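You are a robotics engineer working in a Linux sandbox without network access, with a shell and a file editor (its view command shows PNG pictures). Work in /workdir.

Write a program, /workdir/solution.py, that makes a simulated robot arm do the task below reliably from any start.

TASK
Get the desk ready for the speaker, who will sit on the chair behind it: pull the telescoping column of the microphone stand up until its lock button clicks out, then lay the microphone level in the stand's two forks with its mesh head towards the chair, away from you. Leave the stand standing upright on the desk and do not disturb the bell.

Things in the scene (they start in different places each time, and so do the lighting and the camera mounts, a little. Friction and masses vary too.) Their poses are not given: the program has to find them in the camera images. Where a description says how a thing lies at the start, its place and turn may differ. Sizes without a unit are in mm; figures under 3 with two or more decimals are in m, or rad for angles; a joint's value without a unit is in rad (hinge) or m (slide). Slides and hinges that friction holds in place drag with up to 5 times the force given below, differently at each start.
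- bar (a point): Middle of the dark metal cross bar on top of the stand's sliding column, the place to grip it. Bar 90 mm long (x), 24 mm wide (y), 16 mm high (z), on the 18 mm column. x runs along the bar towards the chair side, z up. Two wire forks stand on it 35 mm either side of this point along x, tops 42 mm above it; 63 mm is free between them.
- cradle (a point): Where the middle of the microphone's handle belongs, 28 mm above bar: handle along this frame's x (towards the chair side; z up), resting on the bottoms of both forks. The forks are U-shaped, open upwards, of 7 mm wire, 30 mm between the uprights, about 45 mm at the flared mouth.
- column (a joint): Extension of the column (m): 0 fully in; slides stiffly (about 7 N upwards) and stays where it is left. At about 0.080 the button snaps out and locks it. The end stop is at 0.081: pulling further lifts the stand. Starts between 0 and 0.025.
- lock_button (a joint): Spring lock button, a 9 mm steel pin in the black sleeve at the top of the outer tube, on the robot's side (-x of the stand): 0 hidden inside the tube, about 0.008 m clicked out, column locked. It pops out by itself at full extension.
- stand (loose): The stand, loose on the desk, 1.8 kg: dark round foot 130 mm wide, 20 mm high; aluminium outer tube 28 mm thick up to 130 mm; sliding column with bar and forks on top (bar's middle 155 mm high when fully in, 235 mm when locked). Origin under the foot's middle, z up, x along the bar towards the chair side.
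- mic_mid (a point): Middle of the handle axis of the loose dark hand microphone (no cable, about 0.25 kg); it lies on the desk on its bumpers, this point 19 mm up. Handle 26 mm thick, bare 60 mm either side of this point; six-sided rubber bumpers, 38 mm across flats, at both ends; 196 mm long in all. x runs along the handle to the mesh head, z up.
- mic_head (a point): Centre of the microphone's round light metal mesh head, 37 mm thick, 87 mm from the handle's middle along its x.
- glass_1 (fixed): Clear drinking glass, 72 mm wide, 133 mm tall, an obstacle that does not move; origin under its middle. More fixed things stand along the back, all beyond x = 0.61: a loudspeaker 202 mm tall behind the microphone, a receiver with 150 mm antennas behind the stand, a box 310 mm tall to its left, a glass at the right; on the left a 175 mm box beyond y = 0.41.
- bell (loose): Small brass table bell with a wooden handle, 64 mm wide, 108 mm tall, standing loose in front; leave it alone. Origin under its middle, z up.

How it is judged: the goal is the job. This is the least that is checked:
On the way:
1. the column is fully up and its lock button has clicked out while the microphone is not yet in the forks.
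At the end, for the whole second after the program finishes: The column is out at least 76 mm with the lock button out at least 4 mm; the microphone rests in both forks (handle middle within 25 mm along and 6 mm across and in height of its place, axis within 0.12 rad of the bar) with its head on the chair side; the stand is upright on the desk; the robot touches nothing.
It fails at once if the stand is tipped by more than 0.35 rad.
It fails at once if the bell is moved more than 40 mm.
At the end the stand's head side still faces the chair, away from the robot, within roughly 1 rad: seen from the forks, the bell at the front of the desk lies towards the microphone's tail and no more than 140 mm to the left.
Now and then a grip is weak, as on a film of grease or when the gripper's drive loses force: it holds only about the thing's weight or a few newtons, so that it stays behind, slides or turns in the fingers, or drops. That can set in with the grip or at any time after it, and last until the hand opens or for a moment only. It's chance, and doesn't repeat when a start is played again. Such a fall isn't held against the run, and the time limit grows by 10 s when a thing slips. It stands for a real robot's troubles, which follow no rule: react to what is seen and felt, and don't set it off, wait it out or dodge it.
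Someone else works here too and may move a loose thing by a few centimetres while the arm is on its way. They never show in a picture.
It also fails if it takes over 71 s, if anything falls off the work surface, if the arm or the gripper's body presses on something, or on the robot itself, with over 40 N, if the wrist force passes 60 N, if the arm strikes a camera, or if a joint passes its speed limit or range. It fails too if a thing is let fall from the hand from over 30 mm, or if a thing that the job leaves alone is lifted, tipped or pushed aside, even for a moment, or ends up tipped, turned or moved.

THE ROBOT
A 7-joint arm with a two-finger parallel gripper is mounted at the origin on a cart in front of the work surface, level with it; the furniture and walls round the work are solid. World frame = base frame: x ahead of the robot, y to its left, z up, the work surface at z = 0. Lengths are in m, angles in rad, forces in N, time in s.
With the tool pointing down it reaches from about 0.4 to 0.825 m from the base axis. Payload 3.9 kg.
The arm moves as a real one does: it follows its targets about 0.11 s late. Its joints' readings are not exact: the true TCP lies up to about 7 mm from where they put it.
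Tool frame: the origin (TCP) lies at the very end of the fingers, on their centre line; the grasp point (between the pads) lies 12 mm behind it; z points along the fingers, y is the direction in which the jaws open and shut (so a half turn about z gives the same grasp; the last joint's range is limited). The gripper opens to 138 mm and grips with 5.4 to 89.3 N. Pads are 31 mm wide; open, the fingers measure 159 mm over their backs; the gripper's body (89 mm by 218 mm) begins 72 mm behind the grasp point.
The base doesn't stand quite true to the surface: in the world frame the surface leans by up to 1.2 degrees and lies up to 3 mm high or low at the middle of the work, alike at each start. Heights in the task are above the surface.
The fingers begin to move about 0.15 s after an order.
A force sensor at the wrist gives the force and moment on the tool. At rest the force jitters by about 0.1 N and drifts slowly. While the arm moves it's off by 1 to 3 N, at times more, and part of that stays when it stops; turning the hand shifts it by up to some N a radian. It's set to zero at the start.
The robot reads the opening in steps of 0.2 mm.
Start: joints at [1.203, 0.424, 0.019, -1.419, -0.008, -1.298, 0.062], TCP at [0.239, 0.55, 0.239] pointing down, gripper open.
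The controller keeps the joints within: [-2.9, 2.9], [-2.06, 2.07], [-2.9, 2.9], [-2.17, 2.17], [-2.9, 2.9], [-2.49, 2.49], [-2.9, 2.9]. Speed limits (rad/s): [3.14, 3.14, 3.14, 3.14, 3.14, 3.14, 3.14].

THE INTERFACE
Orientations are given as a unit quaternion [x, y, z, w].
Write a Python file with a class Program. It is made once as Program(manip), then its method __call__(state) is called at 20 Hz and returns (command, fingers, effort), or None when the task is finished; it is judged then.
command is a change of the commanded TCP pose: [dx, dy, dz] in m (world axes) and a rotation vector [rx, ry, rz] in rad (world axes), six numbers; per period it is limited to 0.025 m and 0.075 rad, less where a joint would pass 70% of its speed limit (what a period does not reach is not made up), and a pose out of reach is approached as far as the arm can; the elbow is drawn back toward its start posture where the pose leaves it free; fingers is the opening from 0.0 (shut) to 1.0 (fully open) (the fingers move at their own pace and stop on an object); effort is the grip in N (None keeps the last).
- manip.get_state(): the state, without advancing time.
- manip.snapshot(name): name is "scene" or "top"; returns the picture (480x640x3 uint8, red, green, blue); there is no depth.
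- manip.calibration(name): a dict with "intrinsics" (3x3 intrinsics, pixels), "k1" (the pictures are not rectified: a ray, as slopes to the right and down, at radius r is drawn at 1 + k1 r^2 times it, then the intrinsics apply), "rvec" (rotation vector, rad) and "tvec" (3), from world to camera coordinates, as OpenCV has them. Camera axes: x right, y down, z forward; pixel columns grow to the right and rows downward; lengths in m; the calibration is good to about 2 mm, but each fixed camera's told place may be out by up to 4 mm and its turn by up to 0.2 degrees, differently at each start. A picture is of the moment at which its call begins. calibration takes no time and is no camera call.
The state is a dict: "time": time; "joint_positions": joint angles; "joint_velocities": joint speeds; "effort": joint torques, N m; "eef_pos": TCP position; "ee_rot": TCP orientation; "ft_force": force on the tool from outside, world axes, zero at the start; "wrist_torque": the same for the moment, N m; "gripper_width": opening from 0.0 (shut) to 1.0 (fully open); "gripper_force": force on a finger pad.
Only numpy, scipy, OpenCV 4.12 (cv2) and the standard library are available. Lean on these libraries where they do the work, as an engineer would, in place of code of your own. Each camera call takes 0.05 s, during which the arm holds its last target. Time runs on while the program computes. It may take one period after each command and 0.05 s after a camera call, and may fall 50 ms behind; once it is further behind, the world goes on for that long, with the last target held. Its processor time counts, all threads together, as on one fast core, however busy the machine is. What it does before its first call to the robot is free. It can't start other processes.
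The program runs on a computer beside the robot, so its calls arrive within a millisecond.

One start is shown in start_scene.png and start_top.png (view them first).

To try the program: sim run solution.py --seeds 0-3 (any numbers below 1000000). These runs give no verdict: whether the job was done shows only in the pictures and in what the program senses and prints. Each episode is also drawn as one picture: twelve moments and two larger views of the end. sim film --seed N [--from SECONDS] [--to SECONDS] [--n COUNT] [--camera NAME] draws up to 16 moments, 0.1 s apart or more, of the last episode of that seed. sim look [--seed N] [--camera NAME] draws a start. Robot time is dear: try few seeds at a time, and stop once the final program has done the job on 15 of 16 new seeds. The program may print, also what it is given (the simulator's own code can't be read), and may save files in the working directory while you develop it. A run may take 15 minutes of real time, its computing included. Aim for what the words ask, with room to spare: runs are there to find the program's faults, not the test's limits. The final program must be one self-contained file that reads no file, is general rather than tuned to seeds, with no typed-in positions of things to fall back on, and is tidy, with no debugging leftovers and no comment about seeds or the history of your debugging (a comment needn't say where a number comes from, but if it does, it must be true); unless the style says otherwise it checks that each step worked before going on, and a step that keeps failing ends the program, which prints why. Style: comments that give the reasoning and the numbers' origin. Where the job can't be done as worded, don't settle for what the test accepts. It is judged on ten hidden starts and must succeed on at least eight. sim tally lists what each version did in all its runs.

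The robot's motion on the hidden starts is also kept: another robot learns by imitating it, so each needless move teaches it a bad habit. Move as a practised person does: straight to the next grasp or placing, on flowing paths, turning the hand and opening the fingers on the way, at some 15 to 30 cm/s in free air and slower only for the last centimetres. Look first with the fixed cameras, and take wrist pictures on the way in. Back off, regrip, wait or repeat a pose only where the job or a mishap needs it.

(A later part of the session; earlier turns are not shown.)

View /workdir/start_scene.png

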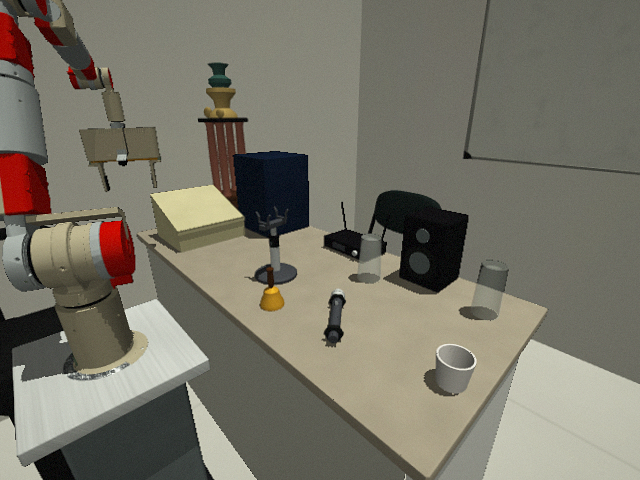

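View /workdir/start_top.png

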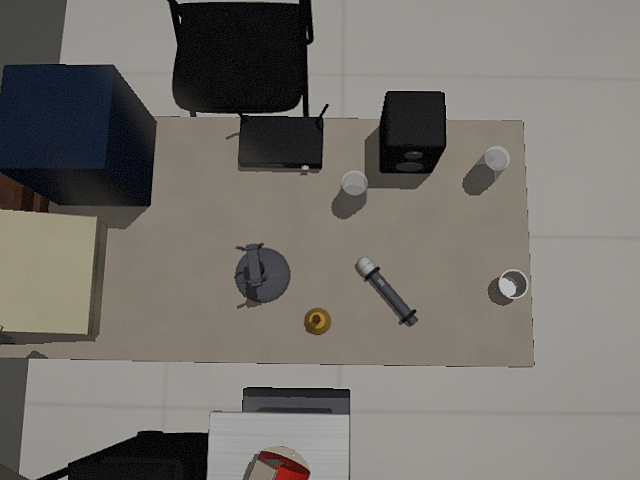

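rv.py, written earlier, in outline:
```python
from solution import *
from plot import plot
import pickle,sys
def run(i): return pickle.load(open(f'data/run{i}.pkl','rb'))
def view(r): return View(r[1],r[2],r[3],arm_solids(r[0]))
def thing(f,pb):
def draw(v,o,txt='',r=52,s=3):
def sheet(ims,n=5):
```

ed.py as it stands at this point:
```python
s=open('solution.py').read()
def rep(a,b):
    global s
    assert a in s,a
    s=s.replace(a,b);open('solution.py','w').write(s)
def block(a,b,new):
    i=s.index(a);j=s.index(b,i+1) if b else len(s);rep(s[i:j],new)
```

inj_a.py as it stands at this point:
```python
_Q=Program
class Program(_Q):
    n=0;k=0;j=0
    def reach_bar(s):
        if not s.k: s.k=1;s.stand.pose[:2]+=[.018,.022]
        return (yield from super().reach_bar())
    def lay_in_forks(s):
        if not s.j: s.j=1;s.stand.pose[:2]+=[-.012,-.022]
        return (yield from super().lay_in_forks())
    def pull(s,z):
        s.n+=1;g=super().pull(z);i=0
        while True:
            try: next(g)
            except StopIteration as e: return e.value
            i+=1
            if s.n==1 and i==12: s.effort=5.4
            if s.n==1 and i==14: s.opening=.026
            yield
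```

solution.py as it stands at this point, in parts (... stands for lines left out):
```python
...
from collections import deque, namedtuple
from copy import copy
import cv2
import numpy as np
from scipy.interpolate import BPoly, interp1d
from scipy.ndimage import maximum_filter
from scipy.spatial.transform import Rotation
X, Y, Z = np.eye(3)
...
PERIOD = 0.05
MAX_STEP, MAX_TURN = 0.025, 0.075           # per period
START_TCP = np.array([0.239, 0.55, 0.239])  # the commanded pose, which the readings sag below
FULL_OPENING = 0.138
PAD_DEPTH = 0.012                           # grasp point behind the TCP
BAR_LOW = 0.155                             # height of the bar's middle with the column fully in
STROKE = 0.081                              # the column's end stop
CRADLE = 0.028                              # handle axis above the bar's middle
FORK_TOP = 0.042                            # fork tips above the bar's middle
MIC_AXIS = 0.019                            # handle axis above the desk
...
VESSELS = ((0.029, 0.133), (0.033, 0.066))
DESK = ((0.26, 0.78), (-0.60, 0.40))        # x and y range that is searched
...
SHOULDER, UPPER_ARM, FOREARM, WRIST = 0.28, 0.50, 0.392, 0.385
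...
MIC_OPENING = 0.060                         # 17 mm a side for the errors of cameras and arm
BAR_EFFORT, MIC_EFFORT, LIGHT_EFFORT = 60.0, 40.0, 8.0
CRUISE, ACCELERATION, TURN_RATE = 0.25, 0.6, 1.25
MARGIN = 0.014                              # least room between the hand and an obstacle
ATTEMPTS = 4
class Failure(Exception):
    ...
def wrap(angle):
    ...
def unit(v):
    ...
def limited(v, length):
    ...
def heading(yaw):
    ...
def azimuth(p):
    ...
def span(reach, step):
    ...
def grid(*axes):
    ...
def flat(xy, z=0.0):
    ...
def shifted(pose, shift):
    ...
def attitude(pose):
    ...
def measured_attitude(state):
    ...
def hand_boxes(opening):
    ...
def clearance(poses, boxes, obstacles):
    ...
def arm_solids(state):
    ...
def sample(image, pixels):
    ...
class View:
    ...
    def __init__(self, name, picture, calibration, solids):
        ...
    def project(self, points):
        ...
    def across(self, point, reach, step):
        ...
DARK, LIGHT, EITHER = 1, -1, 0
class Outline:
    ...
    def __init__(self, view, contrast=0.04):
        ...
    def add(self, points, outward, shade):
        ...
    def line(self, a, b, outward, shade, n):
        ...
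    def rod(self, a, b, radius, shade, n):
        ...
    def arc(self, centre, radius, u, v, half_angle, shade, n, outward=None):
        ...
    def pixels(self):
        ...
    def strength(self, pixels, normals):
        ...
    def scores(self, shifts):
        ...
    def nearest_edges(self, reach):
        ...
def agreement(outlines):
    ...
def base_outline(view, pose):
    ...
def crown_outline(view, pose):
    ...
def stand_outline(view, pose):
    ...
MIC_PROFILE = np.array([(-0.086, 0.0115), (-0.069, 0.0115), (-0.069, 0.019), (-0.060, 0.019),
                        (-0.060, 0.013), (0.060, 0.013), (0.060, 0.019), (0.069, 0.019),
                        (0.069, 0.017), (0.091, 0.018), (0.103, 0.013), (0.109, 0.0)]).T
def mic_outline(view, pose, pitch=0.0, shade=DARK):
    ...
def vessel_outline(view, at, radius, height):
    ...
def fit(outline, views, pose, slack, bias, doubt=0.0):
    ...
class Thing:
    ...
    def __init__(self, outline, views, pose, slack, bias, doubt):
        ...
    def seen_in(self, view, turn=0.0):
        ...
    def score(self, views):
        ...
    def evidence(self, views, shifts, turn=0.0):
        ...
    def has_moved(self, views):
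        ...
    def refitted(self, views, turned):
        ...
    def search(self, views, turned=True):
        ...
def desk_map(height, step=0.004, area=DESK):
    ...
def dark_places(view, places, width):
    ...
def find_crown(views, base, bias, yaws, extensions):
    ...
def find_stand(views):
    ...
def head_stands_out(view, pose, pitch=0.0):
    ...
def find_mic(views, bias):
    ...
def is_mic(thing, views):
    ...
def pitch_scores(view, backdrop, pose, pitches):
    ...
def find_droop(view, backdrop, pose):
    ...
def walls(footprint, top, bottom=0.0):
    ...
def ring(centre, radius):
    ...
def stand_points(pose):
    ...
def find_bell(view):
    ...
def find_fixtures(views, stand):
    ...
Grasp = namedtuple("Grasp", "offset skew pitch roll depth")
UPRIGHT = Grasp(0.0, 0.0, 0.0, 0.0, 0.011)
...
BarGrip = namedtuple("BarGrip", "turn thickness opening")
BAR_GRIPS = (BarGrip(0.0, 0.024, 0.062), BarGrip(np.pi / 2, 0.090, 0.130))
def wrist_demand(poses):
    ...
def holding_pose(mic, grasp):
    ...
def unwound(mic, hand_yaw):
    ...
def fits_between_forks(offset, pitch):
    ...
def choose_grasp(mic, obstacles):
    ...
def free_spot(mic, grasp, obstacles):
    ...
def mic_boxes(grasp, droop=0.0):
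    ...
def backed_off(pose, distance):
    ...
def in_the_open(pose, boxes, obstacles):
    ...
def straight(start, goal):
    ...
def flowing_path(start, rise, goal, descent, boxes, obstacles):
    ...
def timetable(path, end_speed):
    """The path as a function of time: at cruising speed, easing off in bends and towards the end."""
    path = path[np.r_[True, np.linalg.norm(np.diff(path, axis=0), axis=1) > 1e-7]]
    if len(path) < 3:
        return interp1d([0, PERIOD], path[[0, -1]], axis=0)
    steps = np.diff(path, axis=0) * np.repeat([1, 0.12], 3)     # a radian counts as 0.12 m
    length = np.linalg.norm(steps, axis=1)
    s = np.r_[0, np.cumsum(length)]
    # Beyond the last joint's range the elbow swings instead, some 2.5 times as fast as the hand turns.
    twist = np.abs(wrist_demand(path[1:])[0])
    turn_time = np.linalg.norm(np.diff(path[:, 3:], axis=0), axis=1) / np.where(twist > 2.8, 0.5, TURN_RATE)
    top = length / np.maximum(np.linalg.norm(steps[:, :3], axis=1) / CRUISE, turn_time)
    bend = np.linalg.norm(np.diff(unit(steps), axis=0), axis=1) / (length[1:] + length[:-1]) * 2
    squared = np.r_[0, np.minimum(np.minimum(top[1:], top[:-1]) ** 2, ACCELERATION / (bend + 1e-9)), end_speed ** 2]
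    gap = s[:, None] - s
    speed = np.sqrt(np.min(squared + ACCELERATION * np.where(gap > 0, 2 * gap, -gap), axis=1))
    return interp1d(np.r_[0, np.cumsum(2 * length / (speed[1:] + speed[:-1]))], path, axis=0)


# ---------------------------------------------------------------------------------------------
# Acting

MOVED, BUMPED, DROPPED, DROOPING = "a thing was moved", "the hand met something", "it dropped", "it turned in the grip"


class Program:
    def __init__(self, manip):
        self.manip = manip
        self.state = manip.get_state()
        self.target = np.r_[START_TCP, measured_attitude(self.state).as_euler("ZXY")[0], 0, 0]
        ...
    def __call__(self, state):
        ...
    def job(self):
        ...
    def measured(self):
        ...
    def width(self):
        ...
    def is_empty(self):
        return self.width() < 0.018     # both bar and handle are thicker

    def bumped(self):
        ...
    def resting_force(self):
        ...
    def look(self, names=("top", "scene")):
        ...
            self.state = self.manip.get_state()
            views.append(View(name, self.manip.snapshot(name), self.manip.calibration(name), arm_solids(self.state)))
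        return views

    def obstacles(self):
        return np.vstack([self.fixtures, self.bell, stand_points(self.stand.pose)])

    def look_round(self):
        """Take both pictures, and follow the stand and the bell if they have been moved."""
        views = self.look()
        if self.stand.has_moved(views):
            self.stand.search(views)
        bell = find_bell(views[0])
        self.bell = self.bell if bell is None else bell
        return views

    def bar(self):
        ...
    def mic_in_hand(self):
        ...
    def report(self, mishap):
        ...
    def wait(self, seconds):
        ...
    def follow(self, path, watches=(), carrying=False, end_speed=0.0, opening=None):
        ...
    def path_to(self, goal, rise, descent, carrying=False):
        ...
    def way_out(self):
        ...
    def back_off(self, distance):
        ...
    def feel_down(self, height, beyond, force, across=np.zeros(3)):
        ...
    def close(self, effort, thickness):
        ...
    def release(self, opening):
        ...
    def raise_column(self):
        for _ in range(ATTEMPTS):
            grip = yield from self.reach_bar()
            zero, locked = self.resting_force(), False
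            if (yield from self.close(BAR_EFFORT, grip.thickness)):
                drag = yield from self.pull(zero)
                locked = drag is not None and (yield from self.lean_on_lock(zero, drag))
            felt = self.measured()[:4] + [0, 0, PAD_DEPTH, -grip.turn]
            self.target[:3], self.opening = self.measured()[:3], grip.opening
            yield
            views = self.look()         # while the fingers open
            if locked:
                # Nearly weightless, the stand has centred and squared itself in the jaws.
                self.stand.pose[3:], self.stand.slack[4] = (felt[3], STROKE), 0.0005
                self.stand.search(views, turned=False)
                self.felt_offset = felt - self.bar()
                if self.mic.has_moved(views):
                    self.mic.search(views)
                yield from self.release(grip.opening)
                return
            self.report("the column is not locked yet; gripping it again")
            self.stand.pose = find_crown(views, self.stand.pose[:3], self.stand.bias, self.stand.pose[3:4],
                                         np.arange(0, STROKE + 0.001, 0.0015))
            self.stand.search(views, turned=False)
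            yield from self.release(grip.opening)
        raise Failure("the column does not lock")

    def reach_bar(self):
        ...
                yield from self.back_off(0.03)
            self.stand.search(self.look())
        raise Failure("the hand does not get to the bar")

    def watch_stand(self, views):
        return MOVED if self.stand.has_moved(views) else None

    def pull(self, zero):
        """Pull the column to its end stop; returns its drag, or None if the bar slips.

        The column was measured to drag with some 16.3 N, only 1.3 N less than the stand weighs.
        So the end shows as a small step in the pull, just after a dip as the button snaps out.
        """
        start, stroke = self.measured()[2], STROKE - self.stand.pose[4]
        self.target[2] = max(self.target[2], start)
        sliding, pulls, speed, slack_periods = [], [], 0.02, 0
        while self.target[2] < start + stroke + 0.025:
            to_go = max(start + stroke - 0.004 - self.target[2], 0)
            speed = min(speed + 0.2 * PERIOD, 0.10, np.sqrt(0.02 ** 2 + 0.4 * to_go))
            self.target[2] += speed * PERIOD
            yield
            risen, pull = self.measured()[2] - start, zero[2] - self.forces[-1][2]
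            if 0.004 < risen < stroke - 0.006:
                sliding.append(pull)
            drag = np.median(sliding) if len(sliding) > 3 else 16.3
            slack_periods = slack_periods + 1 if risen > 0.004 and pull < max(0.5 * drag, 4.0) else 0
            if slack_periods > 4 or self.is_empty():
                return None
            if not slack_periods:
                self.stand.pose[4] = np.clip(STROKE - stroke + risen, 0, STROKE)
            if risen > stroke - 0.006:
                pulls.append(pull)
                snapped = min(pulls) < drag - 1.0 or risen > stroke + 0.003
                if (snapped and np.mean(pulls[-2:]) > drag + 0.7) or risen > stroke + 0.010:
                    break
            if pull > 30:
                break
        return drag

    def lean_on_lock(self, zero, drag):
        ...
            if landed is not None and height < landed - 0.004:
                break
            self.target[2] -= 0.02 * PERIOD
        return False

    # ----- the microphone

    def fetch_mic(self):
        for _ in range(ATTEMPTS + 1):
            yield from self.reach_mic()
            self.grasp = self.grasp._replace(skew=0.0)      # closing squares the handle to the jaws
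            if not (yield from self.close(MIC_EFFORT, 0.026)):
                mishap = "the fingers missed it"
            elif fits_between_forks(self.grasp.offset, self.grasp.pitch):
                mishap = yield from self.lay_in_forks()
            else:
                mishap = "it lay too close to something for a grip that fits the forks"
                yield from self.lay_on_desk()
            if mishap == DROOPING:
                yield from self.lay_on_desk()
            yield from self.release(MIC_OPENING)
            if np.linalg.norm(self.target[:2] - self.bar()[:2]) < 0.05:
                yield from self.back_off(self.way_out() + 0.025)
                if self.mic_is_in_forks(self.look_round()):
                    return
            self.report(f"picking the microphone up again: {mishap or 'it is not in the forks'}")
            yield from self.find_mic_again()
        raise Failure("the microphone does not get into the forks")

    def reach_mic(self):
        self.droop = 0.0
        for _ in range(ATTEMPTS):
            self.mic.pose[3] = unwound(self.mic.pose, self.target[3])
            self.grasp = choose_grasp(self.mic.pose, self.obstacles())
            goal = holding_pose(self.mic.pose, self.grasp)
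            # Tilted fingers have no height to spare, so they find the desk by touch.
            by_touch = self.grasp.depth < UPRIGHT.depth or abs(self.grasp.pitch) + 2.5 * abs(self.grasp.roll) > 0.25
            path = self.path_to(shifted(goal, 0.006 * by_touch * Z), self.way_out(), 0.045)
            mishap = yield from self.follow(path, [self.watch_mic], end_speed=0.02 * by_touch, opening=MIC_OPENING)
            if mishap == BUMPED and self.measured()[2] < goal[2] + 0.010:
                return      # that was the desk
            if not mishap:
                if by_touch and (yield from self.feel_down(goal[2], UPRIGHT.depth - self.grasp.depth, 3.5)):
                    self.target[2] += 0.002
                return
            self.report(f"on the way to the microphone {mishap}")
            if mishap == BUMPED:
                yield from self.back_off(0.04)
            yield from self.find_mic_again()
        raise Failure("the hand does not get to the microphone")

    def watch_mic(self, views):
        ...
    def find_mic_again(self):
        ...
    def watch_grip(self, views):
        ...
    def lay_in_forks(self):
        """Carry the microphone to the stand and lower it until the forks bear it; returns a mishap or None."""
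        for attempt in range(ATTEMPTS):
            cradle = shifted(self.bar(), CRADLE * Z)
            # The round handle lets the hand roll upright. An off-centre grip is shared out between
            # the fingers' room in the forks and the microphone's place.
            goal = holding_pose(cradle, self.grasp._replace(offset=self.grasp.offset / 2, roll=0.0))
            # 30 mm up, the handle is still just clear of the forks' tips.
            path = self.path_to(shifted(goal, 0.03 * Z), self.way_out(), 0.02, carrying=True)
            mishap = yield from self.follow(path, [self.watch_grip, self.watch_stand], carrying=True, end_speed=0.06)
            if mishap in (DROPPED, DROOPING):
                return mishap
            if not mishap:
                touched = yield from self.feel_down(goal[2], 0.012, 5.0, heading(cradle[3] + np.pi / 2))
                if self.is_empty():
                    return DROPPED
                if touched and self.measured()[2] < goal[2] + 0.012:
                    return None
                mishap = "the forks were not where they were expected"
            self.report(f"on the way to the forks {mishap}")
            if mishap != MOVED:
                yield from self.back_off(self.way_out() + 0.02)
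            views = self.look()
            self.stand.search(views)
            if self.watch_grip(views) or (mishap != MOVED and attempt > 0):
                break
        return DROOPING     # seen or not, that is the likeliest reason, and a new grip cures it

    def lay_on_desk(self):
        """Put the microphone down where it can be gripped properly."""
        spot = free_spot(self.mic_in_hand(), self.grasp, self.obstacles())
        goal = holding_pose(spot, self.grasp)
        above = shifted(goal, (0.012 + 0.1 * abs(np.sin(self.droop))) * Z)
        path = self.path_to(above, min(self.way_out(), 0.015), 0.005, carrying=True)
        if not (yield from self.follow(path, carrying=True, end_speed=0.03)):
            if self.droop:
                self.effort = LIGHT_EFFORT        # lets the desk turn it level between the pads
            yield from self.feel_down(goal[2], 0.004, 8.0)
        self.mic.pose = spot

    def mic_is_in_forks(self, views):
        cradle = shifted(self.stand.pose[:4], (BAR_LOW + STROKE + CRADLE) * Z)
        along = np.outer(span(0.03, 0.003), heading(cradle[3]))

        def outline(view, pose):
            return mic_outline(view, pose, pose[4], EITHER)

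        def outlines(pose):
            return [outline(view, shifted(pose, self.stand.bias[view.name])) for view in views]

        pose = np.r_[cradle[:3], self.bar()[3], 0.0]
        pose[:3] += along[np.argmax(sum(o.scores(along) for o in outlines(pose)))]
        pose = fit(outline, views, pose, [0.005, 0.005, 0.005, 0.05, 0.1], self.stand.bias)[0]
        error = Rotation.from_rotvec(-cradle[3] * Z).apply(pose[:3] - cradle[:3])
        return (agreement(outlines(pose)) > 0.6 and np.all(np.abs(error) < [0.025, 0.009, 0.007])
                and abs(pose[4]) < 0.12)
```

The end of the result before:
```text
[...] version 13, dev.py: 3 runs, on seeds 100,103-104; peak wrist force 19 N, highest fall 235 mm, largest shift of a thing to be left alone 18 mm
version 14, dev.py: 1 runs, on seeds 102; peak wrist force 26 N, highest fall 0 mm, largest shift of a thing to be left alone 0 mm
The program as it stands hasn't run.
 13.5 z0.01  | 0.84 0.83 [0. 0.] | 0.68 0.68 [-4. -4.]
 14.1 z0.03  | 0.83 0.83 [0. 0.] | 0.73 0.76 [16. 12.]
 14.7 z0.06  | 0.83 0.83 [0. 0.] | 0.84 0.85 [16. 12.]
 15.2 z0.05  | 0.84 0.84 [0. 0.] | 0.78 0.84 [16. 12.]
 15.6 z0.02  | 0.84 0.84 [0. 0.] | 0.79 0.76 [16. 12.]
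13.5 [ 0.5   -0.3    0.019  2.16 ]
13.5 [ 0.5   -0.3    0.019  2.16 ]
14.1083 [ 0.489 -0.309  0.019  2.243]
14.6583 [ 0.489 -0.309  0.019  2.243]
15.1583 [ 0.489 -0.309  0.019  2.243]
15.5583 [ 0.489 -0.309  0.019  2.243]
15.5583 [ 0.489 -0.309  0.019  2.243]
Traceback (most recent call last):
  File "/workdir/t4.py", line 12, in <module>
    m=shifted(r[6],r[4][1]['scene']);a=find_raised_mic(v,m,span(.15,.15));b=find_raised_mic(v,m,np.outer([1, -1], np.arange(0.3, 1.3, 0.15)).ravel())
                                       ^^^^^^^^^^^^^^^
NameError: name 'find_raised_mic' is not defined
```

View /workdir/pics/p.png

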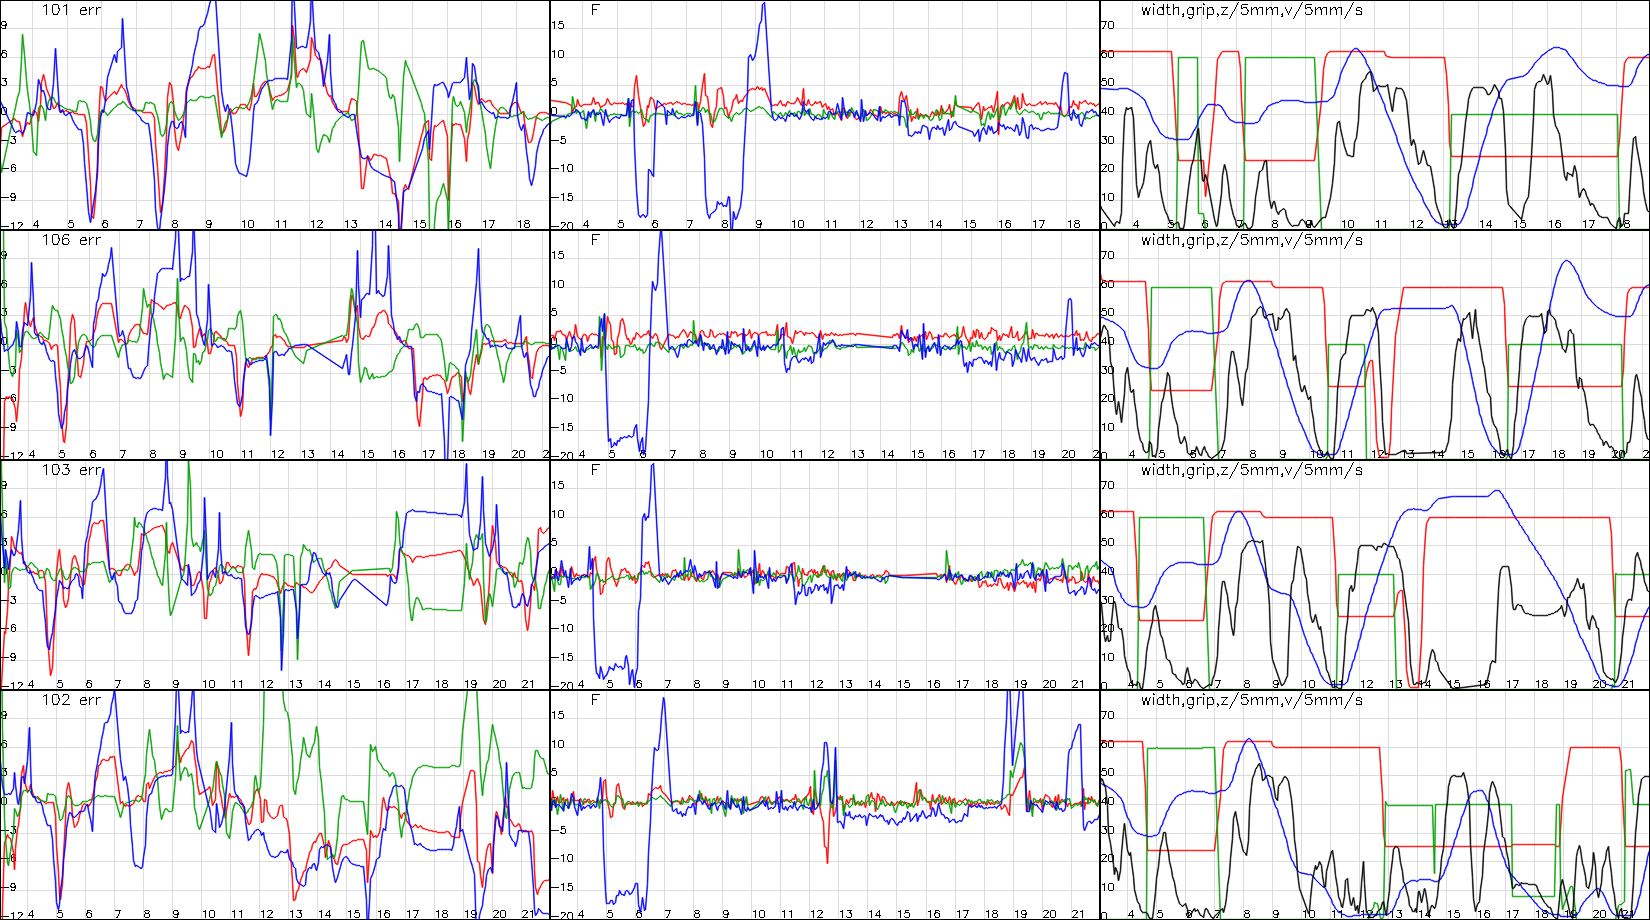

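```bash
cd /workdir; export OMP_NUM_THREADS=1; python3 - <<'E'
from rv import *
G=flat(grid(span(0.04, 0.002), span(0.04, 0.002)));d=np.linalg.norm(G,axis=1);R={}
for i in [0,1,2,3,6,13,19,27]+list(range(100,108)):
    for r in run(i)[1][2:]:
        if r[1]!='scene' or r[0]['time']>11: continue
        v=view(r);t=thing(mic_outline,r[5])
        if t.score([v])<.7: continue
        for c in (.03,.045,.06,.08):
            o=t.seen_in(v);o.contrast=c;s=o.scores(G);lat=np.abs(G@heading(t.pose[3]+1.57))
            R.setdefault(c,[]).append((s[d<.006].max(),agreement([o]),s[d<.006].max()-s[lat>.01].max(),s[d<.006].max()-s[d>.012].max()))
for c in R: print(c,len(R[c]),np.min(R[c],0),np.percentile(R[c],10,axis=0))
E
python3 - <<'E'
from ed import *
rep("""    turn_time = np.linalg.norm(np.diff(path[:, 3:], axis=0), axis=1) / np.where(twist > 2.8, 0.5, TURN_RATE)
""","""    turn = np.linalg.norm(np.diff(path[:, 3:], axis=0) * [1, 2.5, 2.5], axis=1)
    turn_time = turn / np.where(twist > 2.8, 0.5, TURN_RATE)
""")
rep("""    steps = np.diff(path, axis=0) * np.repeat([1, 0.12], 3)     # a radian counts as 0.12 m
""","""    # A turn counts by how far it moves the gripper's ends, a tilt by how far it swings the wrist.
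    steps = np.diff(path, axis=0) * [1, 1, 1, 0.12, 0.3, 0.3]
""")
rep("np.linalg.norm(np.diff(path[:, 3:], axis=0) * [1, 2.5, 2.5], axis=1)\n    turn_time = turn /","np.linalg.norm(steps[:, 3:], axis=1) / 0.12\n    turn_time = turn /")
rep("""            if not slack_periods:
                self.stand.pose[4] = np.clip(STROKE - stroke + risen, 0, STROKE)
""","")
rep("def pull(self, zero):","def pull(self, zero, thickness):");rep("self.pull(zero)","self.pull(zero, grip.thickness)")
rep("slack_periods > 4 or self.is_empty()","slack_periods > 4 or self.width() < thickness - 0.006")
rep("# both bar and handle are thicker","# the handle is 26 mm thick")
rep("felt = self.measured()[:4] + [0, 0, PAD_DEPTH, -grip.turn]","felt = self.measured()[:4] - [0, 0, 0, grip.turn]")
rep("self.felt_offset = felt - self.bar()","self.felt_offset = (felt - self.bar()) * [1, 1, 0, 1]   # the jaws do not fix its height")
rep("""                if self.mic.has_moved(views):
                    self.mic.search(views)
""","""                self.note_changes(self.mic, views)
""")
block("    def look_round","    def bar(",'''    def note_changes(self, thing, views):
        """Follow a thing, and the bell, if they have been moved."""
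        if thing.has_moved(views):
            thing.search(views)
        bell = find_bell(views[0])
        self.bell = self.bell if bell is None else bell

    def look_round(self):
        views = self.look()
        self.note_changes(self.stand, views)
        return views

''')
rep("goal[2] + 0.012:","goal[2] + 0.014:");rep("self.feel_down(goal[2], 0.012, 5.0","self.feel_down(goal[2], 0.015, 5.0")
rep("agreement(outlines(pose)) > 0.6","agreement(outlines(pose)) > 0.5")
block("    def fetch_mic","    def reach_mic",'''    def fetch_mic(self):
        for _ in range(ATTEMPTS + 1):
            yield from self.reach_mic()
            self.grasp = self.grasp._replace(skew=0.0)      # closing squares the handle to the jaws
            if not (yield from self.close(MIC_EFFORT, 0.026)):
                mishap = "the fingers missed it"
            elif fits_between_forks(self.grasp.offset, self.grasp.pitch):
                mishap = yield from self.lay_in_forks()
            else:
                mishap = CRAMPED
            laid_down = mishap in (CRAMPED, DROOPING) and (yield from self.lay_on_desk())
            yield from self.release(MIC_OPENING)
            if np.linalg.norm(self.target[:2] - self.bar()[:2]) < 0.05:
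                yield from self.back_off(self.way_out() + 0.025)
                if self.mic_is_in_forks(self.look_round()):
                    return
            self.report(f"picking the microphone up again: {mishap or 'it is not in the forks'}")
            if not (laid_down and mishap == CRAMPED):       # otherwise the hand knows where it put it
                yield from self.find_mic_again()
        raise Failure("the microphone does not get into the forks")

''')
block('        """Put the microphone down where',"    def mic_is_in_forks",'''        """Put the microphone down where it can be gripped properly; returns whether the desk was felt."""
        self.mic.pose = free_spot(self.mic_in_hand(), self.grasp, self.obstacles())
        goal = holding_pose(self.mic.pose, self.grasp)
        above = shifted(goal, (0.012 + 0.1 * abs(np.sin(self.droop))) * Z)
        path = self.path_to(above, min(self.way_out(), 0.015), 0.005, carrying=True)
        mishap = yield from self.follow(path, carrying=True, end_speed=0.03)
        if mishap == DROPPED:
            return False
        if self.droop or mishap:
            self.effort = LIGHT_EFFORT      # lets the desk turn it level between the pads
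        return (yield from self.feel_down(goal[2], 0.006, 8.0))

''')
rep('''MOVED, BUMPED, DROPPED, DROOPING = "a thing was moved", "the hand met something", "it dropped", "it turned in the grip"
''','''MOVED = "a thing was moved"
BUMPED = "the hand met something"
DROPPED = "it slipped out"
DROOPING = "it turned in the grip"
CRAMPED = "it lay too close to something for a grip that fits the forks"
''')
rep('''    def mic_is_in_forks(self, views):
''','''    def mic_is_in_forks(self, views):
        """Whether it is seen level in the cradle: the task's limits, widened by the pictures' error."""
''')
E
sed -i 's/def pull(s,z):/def pull(s,*z):/; s/super().pull(z)/super().pull(*z)/' devtail.py inj_a.py; sed -n '/^# Planning/,$p' solution.py; awk 'length>115' solution.py
```

```text
0.03 106 [ 0.746  0.763 -0.02  -0.02 ] [0.824 0.812 0.065 0.065]
0.045 106 [ 0.73   0.743 -0.025 -0.025] [0.805 0.793 0.085 0.082]
0.06 106 [ 0.713  0.717 -0.033 -0.033] [0.783 0.772 0.106 0.104]
0.08 106 [ 0.683  0.676 -0.04  -0.04 ] [0.754 0.745 0.123 0.116]
# Planning

# How the hand takes the microphone: how far from the handle's middle towards the head, how much
# the closing jaws turn it on the desk, the hand's tilt, and how far the fingertips reach past its axis.
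Grasp = namedtuple("Grasp", "offset skew pitch roll depth")
UPRIGHT = Grasp(0.0, 0.0, 0.0, 0.0, 0.011)

# The bar is gripped by its sides, between the forks, or by its ends where the tall box leaves no
# room for the gripper's body.
BarGrip = namedtuple("BarGrip", "turn thickness opening")
BAR_GRIPS = (BarGrip(0.0, 0.024, 0.062), BarGrip(np.pi / 2, 0.090, 0.130))


def wrist_demand(poses):
    """The last joint's angle and the shoulder-to-wrist distance for hand poses, with the elbow up."""
    hand = attitude(poses)
    reach = poses[..., :3] + hand.apply(WRIST * Z) - SHOULDER * Z
    distance = np.linalg.norm(reach, axis=-1, keepdims=True)
    bend = np.arccos(np.clip((distance ** 2 + FOREARM ** 2 - UPPER_ARM ** 2) / (2 * distance * FOREARM), -1, 1))
    forearm = hand.inv().apply(Rotation.from_rotvec(bend * unit(np.cross(Z, reach))).apply(reach))
    return azimuth(forearm), distance[..., 0]


def holding_pose(mic, grasp):
    """The hand pose that holds a microphone at (x, y, z, yaw) with a grasp."""
    pose = np.r_[mic[:3] + grasp.offset * heading(mic[3]), mic[3] + grasp.skew, grasp.roll, grasp.pitch]
    return backed_off(pose, -grasp.depth)


def unwound(mic, hand_yaw):
    """Of the microphone's yaws a full turn apart, the one the wrist reaches best.

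    The last joint ends at 2.9 rad and a swing of the elbow adds some 0.4 rad, so near a half turn
    both ways round will do, and a hand that is already on its way keeps its direction.
    """
    nearest = hand_yaw + wrap(mic[3] - hand_yaw)
    if abs(nearest - hand_yaw) < 2.0 and abs(nearest - azimuth(mic)) < 3.25:
        return nearest
    return azimuth(mic) + wrap(mic[3] - azimuth(mic))


def fits_between_forks(offset, pitch):
    """Whether a grasp leaves 10 mm or so between the 31 mm pads and forks 63 mm apart."""
    return (np.abs(offset) < 0.011) & (np.abs(pitch) < 0.31)


def choose_grasp(mic, obstacles):
    """The most nearly upright and central grasp that is in reach and keeps the wide body clear."""
    pose = holding_pose(mic, UPRIGHT)
    least_reach = 0.43      # the elbow's limit of 2.17 rad
    if clearance(pose, hand_boxes(MIC_OPENING), obstacles)[0] > MARGIN and wrist_demand(pose)[1] > least_reach:
        return UPRIGHT
    offset, skew, pitch, roll = grid([-0.04, -0.025, -0.01, 0, 0.01, 0.025, 0.04], span(0.3, 0.15),
                                     span(0.75, 0.15), span(0.27, 0.09)).T
    # A tilt lowers a corner of the open fingers, so they cannot reach as far past the handle.
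    corner = 0.0155 * np.abs(np.sin(pitch)) * np.cos(roll) + (MIC_OPENING / 2 + 0.0105) * np.abs(np.sin(roll))
    depth = np.minimum((MIC_AXIS - 0.001 - corner) / (np.cos(pitch) * np.cos(roll)), UPRIGHT.depth)
    poses = np.c_[mic[:3] + np.outer(offset, heading(mic[3])), mic[3] + skew, roll, pitch]
    poses[:, :3] -= depth[:, None] * attitude(poses).apply(Z)
    twist, reach = wrist_demand(poses)
    upright_twist = azimuth(mic) - mic[3]
    overtwist = np.maximum(np.abs(upright_twist + wrap(twist - upright_twist)) - 2.9, 0)
    # Pads that are both skewed and tilted tend to wedge the handle against the desk.
    tilt = np.abs(pitch) + 1.5 * np.abs(roll)
    awkward = (10 * np.abs(offset) + tilt + np.abs(skew) * (2 + 20 * tilt) + 2 * overtwist
               + 2 * ~fits_between_forks(offset, pitch))
    usable = np.flatnonzero((depth > 0.006) & (reach > least_reach) & (overtwist < 0.4))
    obstacles = obstacles[np.linalg.norm(obstacles[:, :2] - mic[:2], axis=1) < 0.22]
    best, least_cost = None, np.inf
    for batch in np.array_split(usable[np.argsort(awkward[usable])], 20):
        if len(batch) == 0 or awkward[batch[0]] > least_cost:
            break
        way_in = np.pad(attitude(poses[batch]).apply(Z), ((0, 0), (0, 3)))
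        room = np.min([clearance(poses[batch] + back * way_in, hand_boxes(MIC_OPENING), obstacles)
                       for back in (0, 0.025, 0.06, 0.11)], 0)
        cost = awkward[batch] + 500 * np.maximum(MARGIN - room, 0) + np.where(room < 0.004, np.inf, 0)
        if cost.min() < least_cost:
            best, least_cost = batch[cost.argmin()], cost.min()
    if best is None:
        raise Failure("the microphone lies where the hand cannot reach it")
    return Grasp(offset[best], skew[best], pitch[best], roll[best], depth[best])


def free_spot(mic, grasp, obstacles):
    """The nearest pose on the desk where the held microphone can be laid and then gripped upright."""
    spots = flat(grid(np.arange(0.40, 0.64, 0.02), np.arange(-0.42, 0.30, 0.02)), MIC_AXIS)
    spots = spots[np.linalg.norm(spots, axis=1) > 0.46]
    for spot in spots[np.argsort(np.linalg.norm(spots - mic[:3], axis=1))]:
        lying = np.r_[spot, np.clip(mic[3], azimuth(spot) - 2.7, azimuth(spot) + 2.7)]
        holds = [(holding_pose(lying, g), g) for g in (UPRIGHT, grasp)]
        if all(wrist_demand(pose)[1] > 0.44
               and clearance(pose, hand_boxes(MIC_OPENING) + mic_boxes(g), obstacles)[0] > 2 * MARGIN
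               for pose, g in holds):
            return lying
    raise Failure("there is no free spot on the desk for the microphone")


def mic_boxes(grasp, droop=0.0):
    """A row of boxes about the TCP that covers the gripped microphone."""
    axis = Rotation.from_rotvec((droop - grasp.pitch) * Y).apply(X)
    centres = grasp.depth * Z + np.outer(np.linspace(-0.07, 0.09, 4) - grasp.offset, axis)
    return [(centre - 0.022, centre + 0.022) for centre in centres]


def backed_off(pose, distance):
    return shifted(pose, attitude(pose).apply(distance * Z))


def in_the_open(pose, boxes, obstacles):
    """A low pose backed out from between the things on the desk, until the hand has room to turn."""
    while pose[2] < 0.14 and clearance([pose, backed_off(pose, 0.03)], boxes, obstacles).min() < 0.025:
        pose = backed_off(pose, 0.02)
    return pose


def straight(start, goal):
    return np.linspace(start, goal, 12)


def flowing_path(start, rise, goal, descent, boxes, obstacles):
    """Hand poses that go out along the fingers, over the lowest clear arch, and in along the fingers."""
    a, b = (in_the_open(backed_off(pose, way), boxes, obstacles) for pose, way in ((start, rise), (goal, descent)))
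    out, back = attitude(start).apply(Z), attitude(goal).apply(Z)
    u = np.linspace(0, 1, 61)
    # Room to spare on the way, where the arm cuts corners; the ends have what room they have.
    ends = clearance([a, b], boxes, obstacles) - 0.003
    scale = min(1.0, np.linalg.norm(b[:3] - a[:3]) / 0.2)
    best = (np.inf, None)
    for first, last in sorted(grid([0.02, 0.07, 0.13, 0.2, 0.3], [0.04, 0.09, 0.15, 0.22, 0.3]) * scale, key=sum):
        if first + last > best[0]:
            break
        handles = np.array([a[:3], a[:3] + first * out, b[:3] + last * back, b[:3]])
        points = BPoly(handles[:, None], [0, 1])(u)
        gone = np.r_[0, np.cumsum(np.linalg.norm(np.diff(points, axis=0), axis=1) + 1e-9)]
        share = np.interp(gone / gone[-1], u, BPoly(np.c_[[0, 0, 0.25, 0.5, 0.75, 1, 1]], [0, 1])(u))
        arch = np.c_[points, a[3:] + np.outer(share, b[3:] - a[3:])]
        wanted = np.minimum(0.03, np.minimum(ends[0] + 0.12 * gone, ends[1] + 0.12 * (gone[-1] - gone)))
        shortfall = np.max(wanted[::2] - clearance(arch[::2], boxes, obstacles), initial=0)
        cost = (shortfall / 0.012) ** 2 + first + last      # a last millimetre is not worth a detour
        if cost < best[0]:
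            best = (cost, arch)
    return np.vstack([straight(start, a), best[1], straight(b, goal)])


def timetable(path, end_speed):
    """The path as a function of time: at cruising speed, easing off in bends and towards the end."""
    path = path[np.r_[True, np.linalg.norm(np.diff(path, axis=0), axis=1) > 1e-7]]
    if len(path) < 3:
        return interp1d([0, PERIOD], path[[0, -1]], axis=0)
    # A turn counts by how far it moves the gripper's ends, a tilt by how far it swings the wrist.
    steps = np.diff(path, axis=0) * [1, 1, 1, 0.12, 0.3, 0.3]
    length = np.linalg.norm(steps, axis=1)
    s = np.r_[0, np.cumsum(length)]
    # Beyond the last joint's range the elbow swings instead, some 2.5 times as fast as the hand turns.
    twist = np.abs(wrist_demand(path[1:])[0])
    turn = np.linalg.norm(steps[:, 3:], axis=1) / 0.12
    turn_time = turn / np.where(twist > 2.8, 0.5, TURN_RATE)
    top = length / np.maximum(np.linalg.norm(steps[:, :3], axis=1) / CRUISE, turn_time)
    bend = np.linalg.norm(np.diff(unit(steps), axis=0), axis=1) / (length[1:] + length[:-1]) * 2
    squared = np.r_[0, np.minimum(np.minimum(top[1:], top[:-1]) ** 2, ACCELERATION / (bend + 1e-9)), end_speed ** 2]
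    gap = s[:, None] - s
    speed = np.sqrt(np.min(squared + ACCELERATION * np.where(gap > 0, 2 * gap, -gap), axis=1))
    return interp1d(np.r_[0, np.cumsum(2 * length / (speed[1:] + speed[:-1]))], path, axis=0)


# ---------------------------------------------------------------------------------------------
# Acting

MOVED = "a thing was moved"
BUMPED = "the hand met something"
DROPPED = "it slipped out"
DROOPING = "it turned in the grip"
CRAMPED = "it lay too close to something for a grip that fits the forks"


class Program:
    def __init__(self, manip):
        self.manip = manip
        self.state = manip.get_state()
        self.target = np.r_[START_TCP, measured_attitude(self.state).as_euler("ZXY")[0], 0, 0]
        self.sent_position, self.sent_attitude = START_TCP.copy(), attitude(self.target)
        self.opening, self.effort = FULL_OPENING, MIC_EFFORT
        self.forces = deque(maxlen=6)
        self.stand = self.mic = self.bell = self.fixtures = self.backdrop = None
        self.felt_offset = np.zeros(4)      # the bar as the hand felt it, less as the cameras saw it
        self.grasp, self.droop = UPRIGHT, 0.0
        self.steps = self.job()

    def __call__(self, state):
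        self.state = state
        self.forces.append(np.array(state["ft_force"]))
        try:
            next(self.steps)
        except StopIteration:
            return None
        except Failure as reason:
            print(f"Giving up: {reason}.")
            return None
        move = limited(self.target[:3] - self.sent_position, MAX_STEP)
        turn = limited((attitude(self.target) * self.sent_attitude.inv()).as_rotvec(), MAX_TURN)
        self.sent_position += move
        self.sent_attitude = Rotation.from_rotvec(turn) * self.sent_attitude
        return np.r_[move, turn], self.opening / FULL_OPENING, self.effort

    def job(self):
        views = self.look()
        self.backdrop = views[1]
        self.stand, self.bell = find_stand(views), find_bell(views[0])
        self.mic = self.stand and find_mic(views, self.stand.bias)
        for name, found in (("stand", self.stand), ("microphone", self.mic), ("bell", self.bell)):
            if found is None:
                raise Failure(f"the {name} is not to be seen")
        self.fixtures = find_fixtures(views, self.stand.pose)
        yield from self.raise_column()
        yield from self.fetch_mic()
        print("The column is locked and the microphone lies in the forks.")

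    # ----- senses

    def measured(self):
        angles = measured_attitude(self.state).as_euler("ZXY")
        return np.r_[self.state["eef_pos"], self.target[3:] + wrap(angles - self.target[3:])]

    def width(self):
        return self.state["gripper_width"] * FULL_OPENING

    def is_empty(self):
        return self.width() < 0.018     # the handle is 26 mm thick

    def bumped(self):
        """A jerk of the arm can show as 10 N for one reading; a contact lasts, or is harder."""
        jumps = np.linalg.norm(np.array(self.forces)[-2:] - self.resting_force(), axis=1)
        return jumps.min() > 9 or jumps.max() > 16

    def resting_force(self):
        """The sensor's offset changes with every move, so it is taken afresh before each contact."""
        return np.median(self.forces, 0)

    def look(self, names=("top", "scene")):
        views = []
        for name in names:
            self.state = self.manip.get_state()
            views.append(View(name, self.manip.snapshot(name), self.manip.calibration(name), arm_solids(self.state)))
        return views

    def obstacles(self):
        return np.vstack([self.fixtures, self.bell, stand_points(self.stand.pose)])

    def note_changes(self, thing, views):
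        """Follow a thing, and the bell, if they have been moved."""
        if thing.has_moved(views):
            thing.search(views)
        bell = find_bell(views[0])
        self.bell = self.bell if bell is None else bell

    def look_round(self):
        views = self.look()
        self.note_changes(self.stand, views)
        return views

    def bar(self):
        """(x, y, z, yaw) of the bar's middle as the arm reckons it."""
        return shifted(self.stand.pose[:4], (BAR_LOW + self.stand.pose[4]) * Z) + self.felt_offset

    def mic_in_hand(self):
        """(x, y, z, yaw) of the microphone if it has stayed as it was gripped."""
        hand = self.measured()
        return shifted(backed_off(hand, self.grasp.depth), -self.grasp.offset * heading(hand[3]))[:4]

    def report(self, mishap):
        print(f"{self.state['time']:.1f} s: {mishap}")

    # ----- moves

    def wait(self, seconds):
        end = self.state["time"] + seconds
        while self.state["time"] < end - 1e-3:
            yield

    def follow(self, path, watches=(), carrying=False, end_speed=0.0, opening=None):
        """Run along a path; returns None at its end, or the mishap that stopped it.

        The watches are given side pictures on the way in, and return a mishap or None. The
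        fingers narrow to opening halfway, when they are clear of what they have let go.
        """
        table = timetable(path, end_speed)
        end, t, pace, mishap = table.x[-1], 0.0, 1.0, None
        # The last picture is timed so that the hand can still stop short of its goal.
        pictures = [end - lead for lead in (0.5, 1.0, 1.55) if watches and lead < end]
        picture_due, views, pending = False, None, []
        while t < end and pace > 0:
            if t > 0.4 and self.bumped():
                self.target[:3] = backed_off(self.measured(), 0.002)[:3]
                yield
                return BUMPED
            # A picture holds the target for a period. Half a step more before it and half after
            # it keep the arm's speed even.
            step = 1.0
            if picture_due:
                picture_due, views, pending, step = False, self.look(["scene"]), list(watches), 1.5
< truncated lines 305-323 >
...aside) < 0.012 and abs(self.target[3] - goal[3]) < 0.25:
            return straight(self.target, goal)
        boxes = hand_boxes(max(self.opening, 0.026)) + mic_boxes(self.grasp, self.droop) * carrying
        return flowing_path(self.target, rise, goal, descent, boxes, self.obstacles())

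    def way_out(self):
        """How far the hand must go straight up before it is clear of the forks or of the desk's things."""
        bar = self.bar()
        near_stand = np.linalg.norm(self.target[:2] - bar[:2]) < 0.07 and self.target[2] > bar[2] - 0.04
        return max((bar[2] + FORK_TOP + 0.010 if near_stand else 0.045) - self.target[2], 0.0)

    def back_off(self, distance):
        yield from self.follow(straight(self.target, backed_off(self.target, distance)))

    def feel_down(self, height, beyond, force, across=np.zeros(3)):
        """Sink towards a height, and at most so far beyond it, until something bears that force.

        In the direction across, the hand gives in to a push, and it sinks more slowly while the
        arm sways off its line. Returns whether it touched.
        """
        zero = self.resting_force()
        while self.measured()[2] > height - beyond and self.target[2] > height - beyond - 0.012:
            push = self.forces[-1] - zero
            if push[2] > force:
                self.target[2] = self.measured()[2]
                return True
            sideways = push @ across - np.clip(push @ across, -2, 2)     # less than 2 N may be noise
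            self.target[:3] += across * np.clip(0.0005 * sideways, -0.0015, 0.0015)
            swaying = abs((self.measured()[:3] - self.target[:3]) @ across) > 0.005
            self.target[2] -= PERIOD * (0.01 if swaying else np.clip(2.5 * (self.target[2] - height), 0.02, 0.06))
            yield
        return False

    def close(self, effort, thickness):
        """Close gently, then grip; returns whether a thing of that thickness is between the pads.

        A thing that sits askew keeps the jaws a little wider; it squares up when it is lifted.
        """
        self.opening, self.effort = 0.0, 2 * LIGHT_EFFORT
        deadline = self.state["time"] + 0.6
        while self.state["time"] < deadline:
            yield
            if self.width() < thickness + 0.012:
                self.effort = effort
            if self.width() < thickness + 0.002 and self.state["gripper_force"] > LIGHT_EFFORT:
                break
        return thickness - 0.004 < self.width() < thickness + 0.010

    def release(self, opening):
        self.opening, self.effort = opening, MIC_EFFORT
        deadline = self.state["time"] + 1.0
        while self.width() < opening - 0.022 and self.state["time"] < deadline:
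            yield

    # ----- the column

    def raise_column(self):
        for _ in range(ATTEMPTS):
            grip = yield from self.reach_bar()
            zero, locked = self.resting_force(), False
            if (yield from self.close(BAR_EFFORT, grip.thickness)):
                drag = yield from self.pull(zero, grip.thickness)
                locked = drag is not None and (yield from self.lean_on_lock(zero, drag))
            felt = self.measured()[:4] - [0, 0, 0, grip.turn]
            self.target[:3], self.opening = self.measured()[:3], grip.opening
            yield
            views = self.look()         # while the fingers open
            if locked:
                # Nearly weightless, the stand has centred and squared itself in the jaws.
                self.stand.pose[3:], self.stand.slack[4] = (felt[3], STROKE), 0.0005
                self.stand.search(views, turned=False)
                self.felt_offset = (felt - self.bar()) * [1, 1, 0, 1]   # the jaws do not fix its height
                self.note_changes(self.mic, views)
                yield from self.release(grip.opening)
                return
            self.report("the column is not locked yet; gripping it again")
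            self.stand.pose = find_crown(views, self.stand.pose[:3], self.stand.bias, self.stand.pose[3:4],
                                         np.arange(0, STROKE + 0.001, 0.0015))
            self.stand.search(views, turned=False)
            yield from self.release(grip.opening)
        raise Failure("the column does not lock")

    def reach_bar(self):
        for _ in range(ATTEMPTS):
            goals = [np.r_[self.bar() + [0, 0, -PAD_DEPTH, grip.turn], 0, 0] for grip in BAR_GRIPS]
            room = clearance(goals, hand_boxes(0.0)[1:], self.fixtures)
            choice = np.argmax(np.minimum(room, MARGIN))
            self.opening = max(self.opening, BAR_GRIPS[choice].opening)
            path = self.path_to(goals[choice], self.way_out(), PAD_DEPTH + FORK_TOP + 0.012)
            mishap = yield from self.follow(path, [self.watch_stand], opening=BAR_GRIPS[choice].opening)
            if not mishap:
                return BAR_GRIPS[choice]
            self.report(f"on the way to the bar {mishap}")
            if mishap == BUMPED:
                yield from self.back_off(0.03)
            self.stand.search(self.look())
        raise Failure("the hand does not get to the bar")

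    def watch_stand(self, views):
        return MOVED if self.stand.has_moved(views) else None

    def pull(self, zero, thickness):
        """Pull the column to its end stop; returns its drag, or None if the bar slips.

        The column was measured to drag with some 16.3 N, only 1.3 N less than the stand weighs.
        So the end shows as a small step in the pull, just after a dip as the button snaps out.
        """
        start, stroke = self.measured()[2], STROKE - self.stand.pose[4]
        self.target[2] = max(self.target[2], start)
        sliding, pulls, speed, slack_periods = [], [], 0.02, 0
        while self.target[2] < start + stroke + 0.025:
            to_go = max(start + stroke - 0.004 - self.target[2], 0)
            speed = min(speed + 0.2 * PERIOD, 0.10, np.sqrt(0.02 ** 2 + 0.4 * to_go))
            self.target[2] += speed * PERIOD
            yield
            risen, pull = self.measured()[2] - start, zero[2] - self.forces[-1][2]
            if 0.004 < risen < stroke - 0.006:
                sliding.append(pull)
            drag = np.median(sliding) if len(sliding) > 3 else 16.3
            slack_periods = slack_periods + 1 if risen > 0.004 and pull < max(0.5 * drag, 4.0) else 0
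            if slack_periods > 4 or self.width() < thickness - 0.006:
                return None
            if risen > stroke - 0.006:
                pulls.append(pull)
                snapped = min(pulls) < drag - 1.0 or risen > stroke + 0.003
                if (snapped and np.mean(pulls[-2:]) > drag + 0.7) or risen > stroke + 0.010:
                    break
            if pull > 30:
                break
        return drag

    def lean_on_lock(self, zero, drag):
        """Give the stand its weight back and lean on the bar: only a locked column bears more than its drag."""
        top, landed = self.measured()[2], None
        self.target[2] = top - 0.002
        while self.target[2] > top - STROKE - 0.02:
            yield
            push, height = self.forces[-1][2] - zero[2], self.measured()[2]
            if landed is None and push > -3:
                landed = height
            if push > drag + 1:
                return True
            if landed is not None and height < landed - 0.004:
                break
            self.target[2] -= 0.02 * PERIOD
        return False

    # ----- the microphone

    def fetch_mic(self):
        for _ in range(ATTEMPTS + 1):
            yield from self.reach_mic()
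            self.grasp = self.grasp._replace(skew=0.0)      # closing squares the handle to the jaws
            if not (yield from self.close(MIC_EFFORT, 0.026)):
                mishap = "the fingers missed it"
            elif fits_between_forks(self.grasp.offset, self.grasp.pitch):
                mishap = yield from self.lay_in_forks()
            else:
                mishap = CRAMPED
            laid_down = mishap in (CRAMPED, DROOPING) and (yield from self.lay_on_desk())
            yield from self.release(MIC_OPENING)
            if np.linalg.norm(self.target[:2] - self.bar()[:2]) < 0.05:
                yield from self.back_off(self.way_out() + 0.025)
                if self.mic_is_in_forks(self.look_round()):
                    return
            self.report(f"picking the microphone up again: {mishap or 'it is not in the forks'}")
            if not (laid_down and mishap == CRAMPED):       # otherwise the hand knows where it put it
                yield from self.find_mic_again()
        raise Failure("the microphone does not get into the forks")

    def reach_mic(self):
        self.droop = 0.0
        for _ in range(ATTEMPTS):
            self.mic.pose[3] = unwound(self.mic.pose, self.target[3])
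            self.grasp = choose_grasp(self.mic.pose, self.obstacles())
            goal = holding_pose(self.mic.pose, self.grasp)
            # Tilted fingers have no height to spare, so they find the desk by touch.
            by_touch = self.grasp.depth < UPRIGHT.depth or abs(self.grasp.pitch) + 2.5 * abs(self.grasp.roll) > 0.25
            path = self.path_to(shifted(goal, 0.006 * by_touch * Z), self.way_out(), 0.045)
            mishap = yield from self.follow(path, [self.watch_mic], end_speed=0.02 * by_touch, opening=MIC_OPENING)
            if mishap == BUMPED and self.measured()[2] < goal[2] + 0.010:
                return      # that was the desk
            if not mishap:
                if by_touch and (yield from self.feel_down(goal[2], UPRIGHT.depth - self.grasp.depth, 3.5)):
                    self.target[2] += 0.002
                return
            self.report(f"on the way to the microphone {mishap}")
            if mishap == BUMPED:
                yield from self.back_off(0.04)
            yield from self.find_mic_again()
        raise Failure("the hand does not get to the microphone")

    def watch_mic(self, views):
        return MOVED if self.mic.has_moved(views) else None

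    def find_mic_again(self):
        """Look near its last place, then all over the desk, then with the arm out of the way."""
        views = self.look_round()
        self.mic.search(views)
        if is_mic(self.mic, views):
            return
        yield from self.wait(0.3)       # a fallen microphone rolls for a moment
        for lookout in (None, (0.42, 0.30, 0.40), (0.30, 0.45, 0.40)):
            if lookout:
                yield from self.follow(self.path_to(np.r_[lookout, self.bar()[3], 0, 0], self.way_out(), 0.0))
            found = find_mic(self.look_round(), self.mic.bias)
            if found:
                self.mic = found
                return
        raise Failure("the microphone is not to be seen on the desk")

    def watch_grip(self, views):
        self.droop = find_droop(views[-1], self.backdrop, shifted(self.mic_in_hand(), self.stand.bias["scene"]))
        return DROOPING if self.droop else None

    def lay_in_forks(self):
        """Carry the microphone to the stand and lower it until the forks bear it; returns a mishap or None."""
        for attempt in range(ATTEMPTS):
            cradle = shifted(self.bar(), CRADLE * Z)
            # The round handle lets the hand roll upright. An off-centre grip is shared out between
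            # the fingers' room in the forks and the microphone's place.
            goal = holding_pose(cradle, self.grasp._replace(offset=self.grasp.offset / 2, roll=0.0))
            # 30 mm up, the handle is still just clear of the forks' tips.
            path = self.path_to(shifted(goal, 0.03 * Z), self.way_out(), 0.02, carrying=True)
            mishap = yield from self.follow(path, [self.watch_grip, self.watch_stand], carrying=True, end_speed=0.06)
            if mishap in (DROPPED, DROOPING):
                return mishap
            if not mishap:
                touched = yield from self.feel_down(goal[2], 0.015, 5.0, heading(cradle[3] + np.pi / 2))
                if self.is_empty():
                    return DROPPED
                if touched and self.measured()[2] < goal[2] + 0.014:
                    return None
                mishap = "the forks were not where they were expected"
            self.report(f"on the way to the forks {mishap}")
            if mishap != MOVED:
                yield from self.back_off(self.way_out() + 0.02)
            views = self.look()
            self.stand.search(views)
            if self.watch_grip(views) or (mishap != MOVED and attempt > 0):
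                break
        return DROOPING     # seen or not, that is the likeliest reason, and a new grip cures it

    def lay_on_desk(self):
        """Put the microphone down where it can be gripped properly; returns whether the desk was felt."""
        self.mic.pose = free_spot(self.mic_in_hand(), self.grasp, self.obstacles())
        goal = holding_pose(self.mic.pose, self.grasp)
        above = shifted(goal, (0.012 + 0.1 * abs(np.sin(self.droop))) * Z)
        path = self.path_to(above, min(self.way_out(), 0.015), 0.005, carrying=True)
        mishap = yield from self.follow(path, carrying=True, end_speed=0.03)
        if mishap == DROPPED:
            return False
        if self.droop or mishap:
            self.effort = LIGHT_EFFORT      # lets the desk turn it level between the pads
        return (yield from self.feel_down(goal[2], 0.006, 8.0))

    def mic_is_in_forks(self, views):
        """Whether it is seen level in the cradle: the task's limits, widened by the pictures' error."""
        cradle = shifted(self.stand.pose[:4], (BAR_LOW + STROKE + CRADLE) * Z)
        along = np.outer(span(0.03, 0.003), heading(cradle[3]))

        def outline(view, pose):
            return mic_outline(view, pose, pose[4], EITHER)

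        def outlines(pose):
            return [outline(view, shifted(pose, self.stand.bias[view.name])) for view in views]

        pose = np.r_[cradle[:3], self.bar()[3], 0.0]
        pose[:3] += along[np.argmax(sum(o.scores(along) for o in outlines(pose)))]
        pose = fit(outline, views, pose, [0.005, 0.005, 0.005, 0.05, 0.1], self.stand.bias)[0]
        error = Rotation.from_rotvec(-cradle[3] * Z).apply(pose[:3] - cradle[:3])
        return (agreement(outlines(pose)) > 0.5 and np.all(np.abs(error) < [0.025, 0.009, 0.007])
                and abs(pose[4]) < 0.12)
    crown = pose[:3] + grid(span(0.045, 0.015), span(0.028, 0.014)) @ [heading(pose[3]), heading(pose[3] + np.pi / 2)]
    squared = np.r_[0, np.minimum(np.minimum(top[1:], top[:-1]) ** 2, ACCELERATION / (bend + 1e-9)), end_speed ** 2]
            views.append(View(name, self.manip.snapshot(name), self.manip.calibration(name), arm_solids(self.state)))
            by_touch = self.grasp.depth < UPRIGHT.depth or abs(self.grasp.pitch) + 2.5 * abs(self.grasp.roll) > 0.25
            mishap = yield from self.follow(path, [self.watch_grip, self.watch_stand], carrying=True, end_speed=0.06)
```

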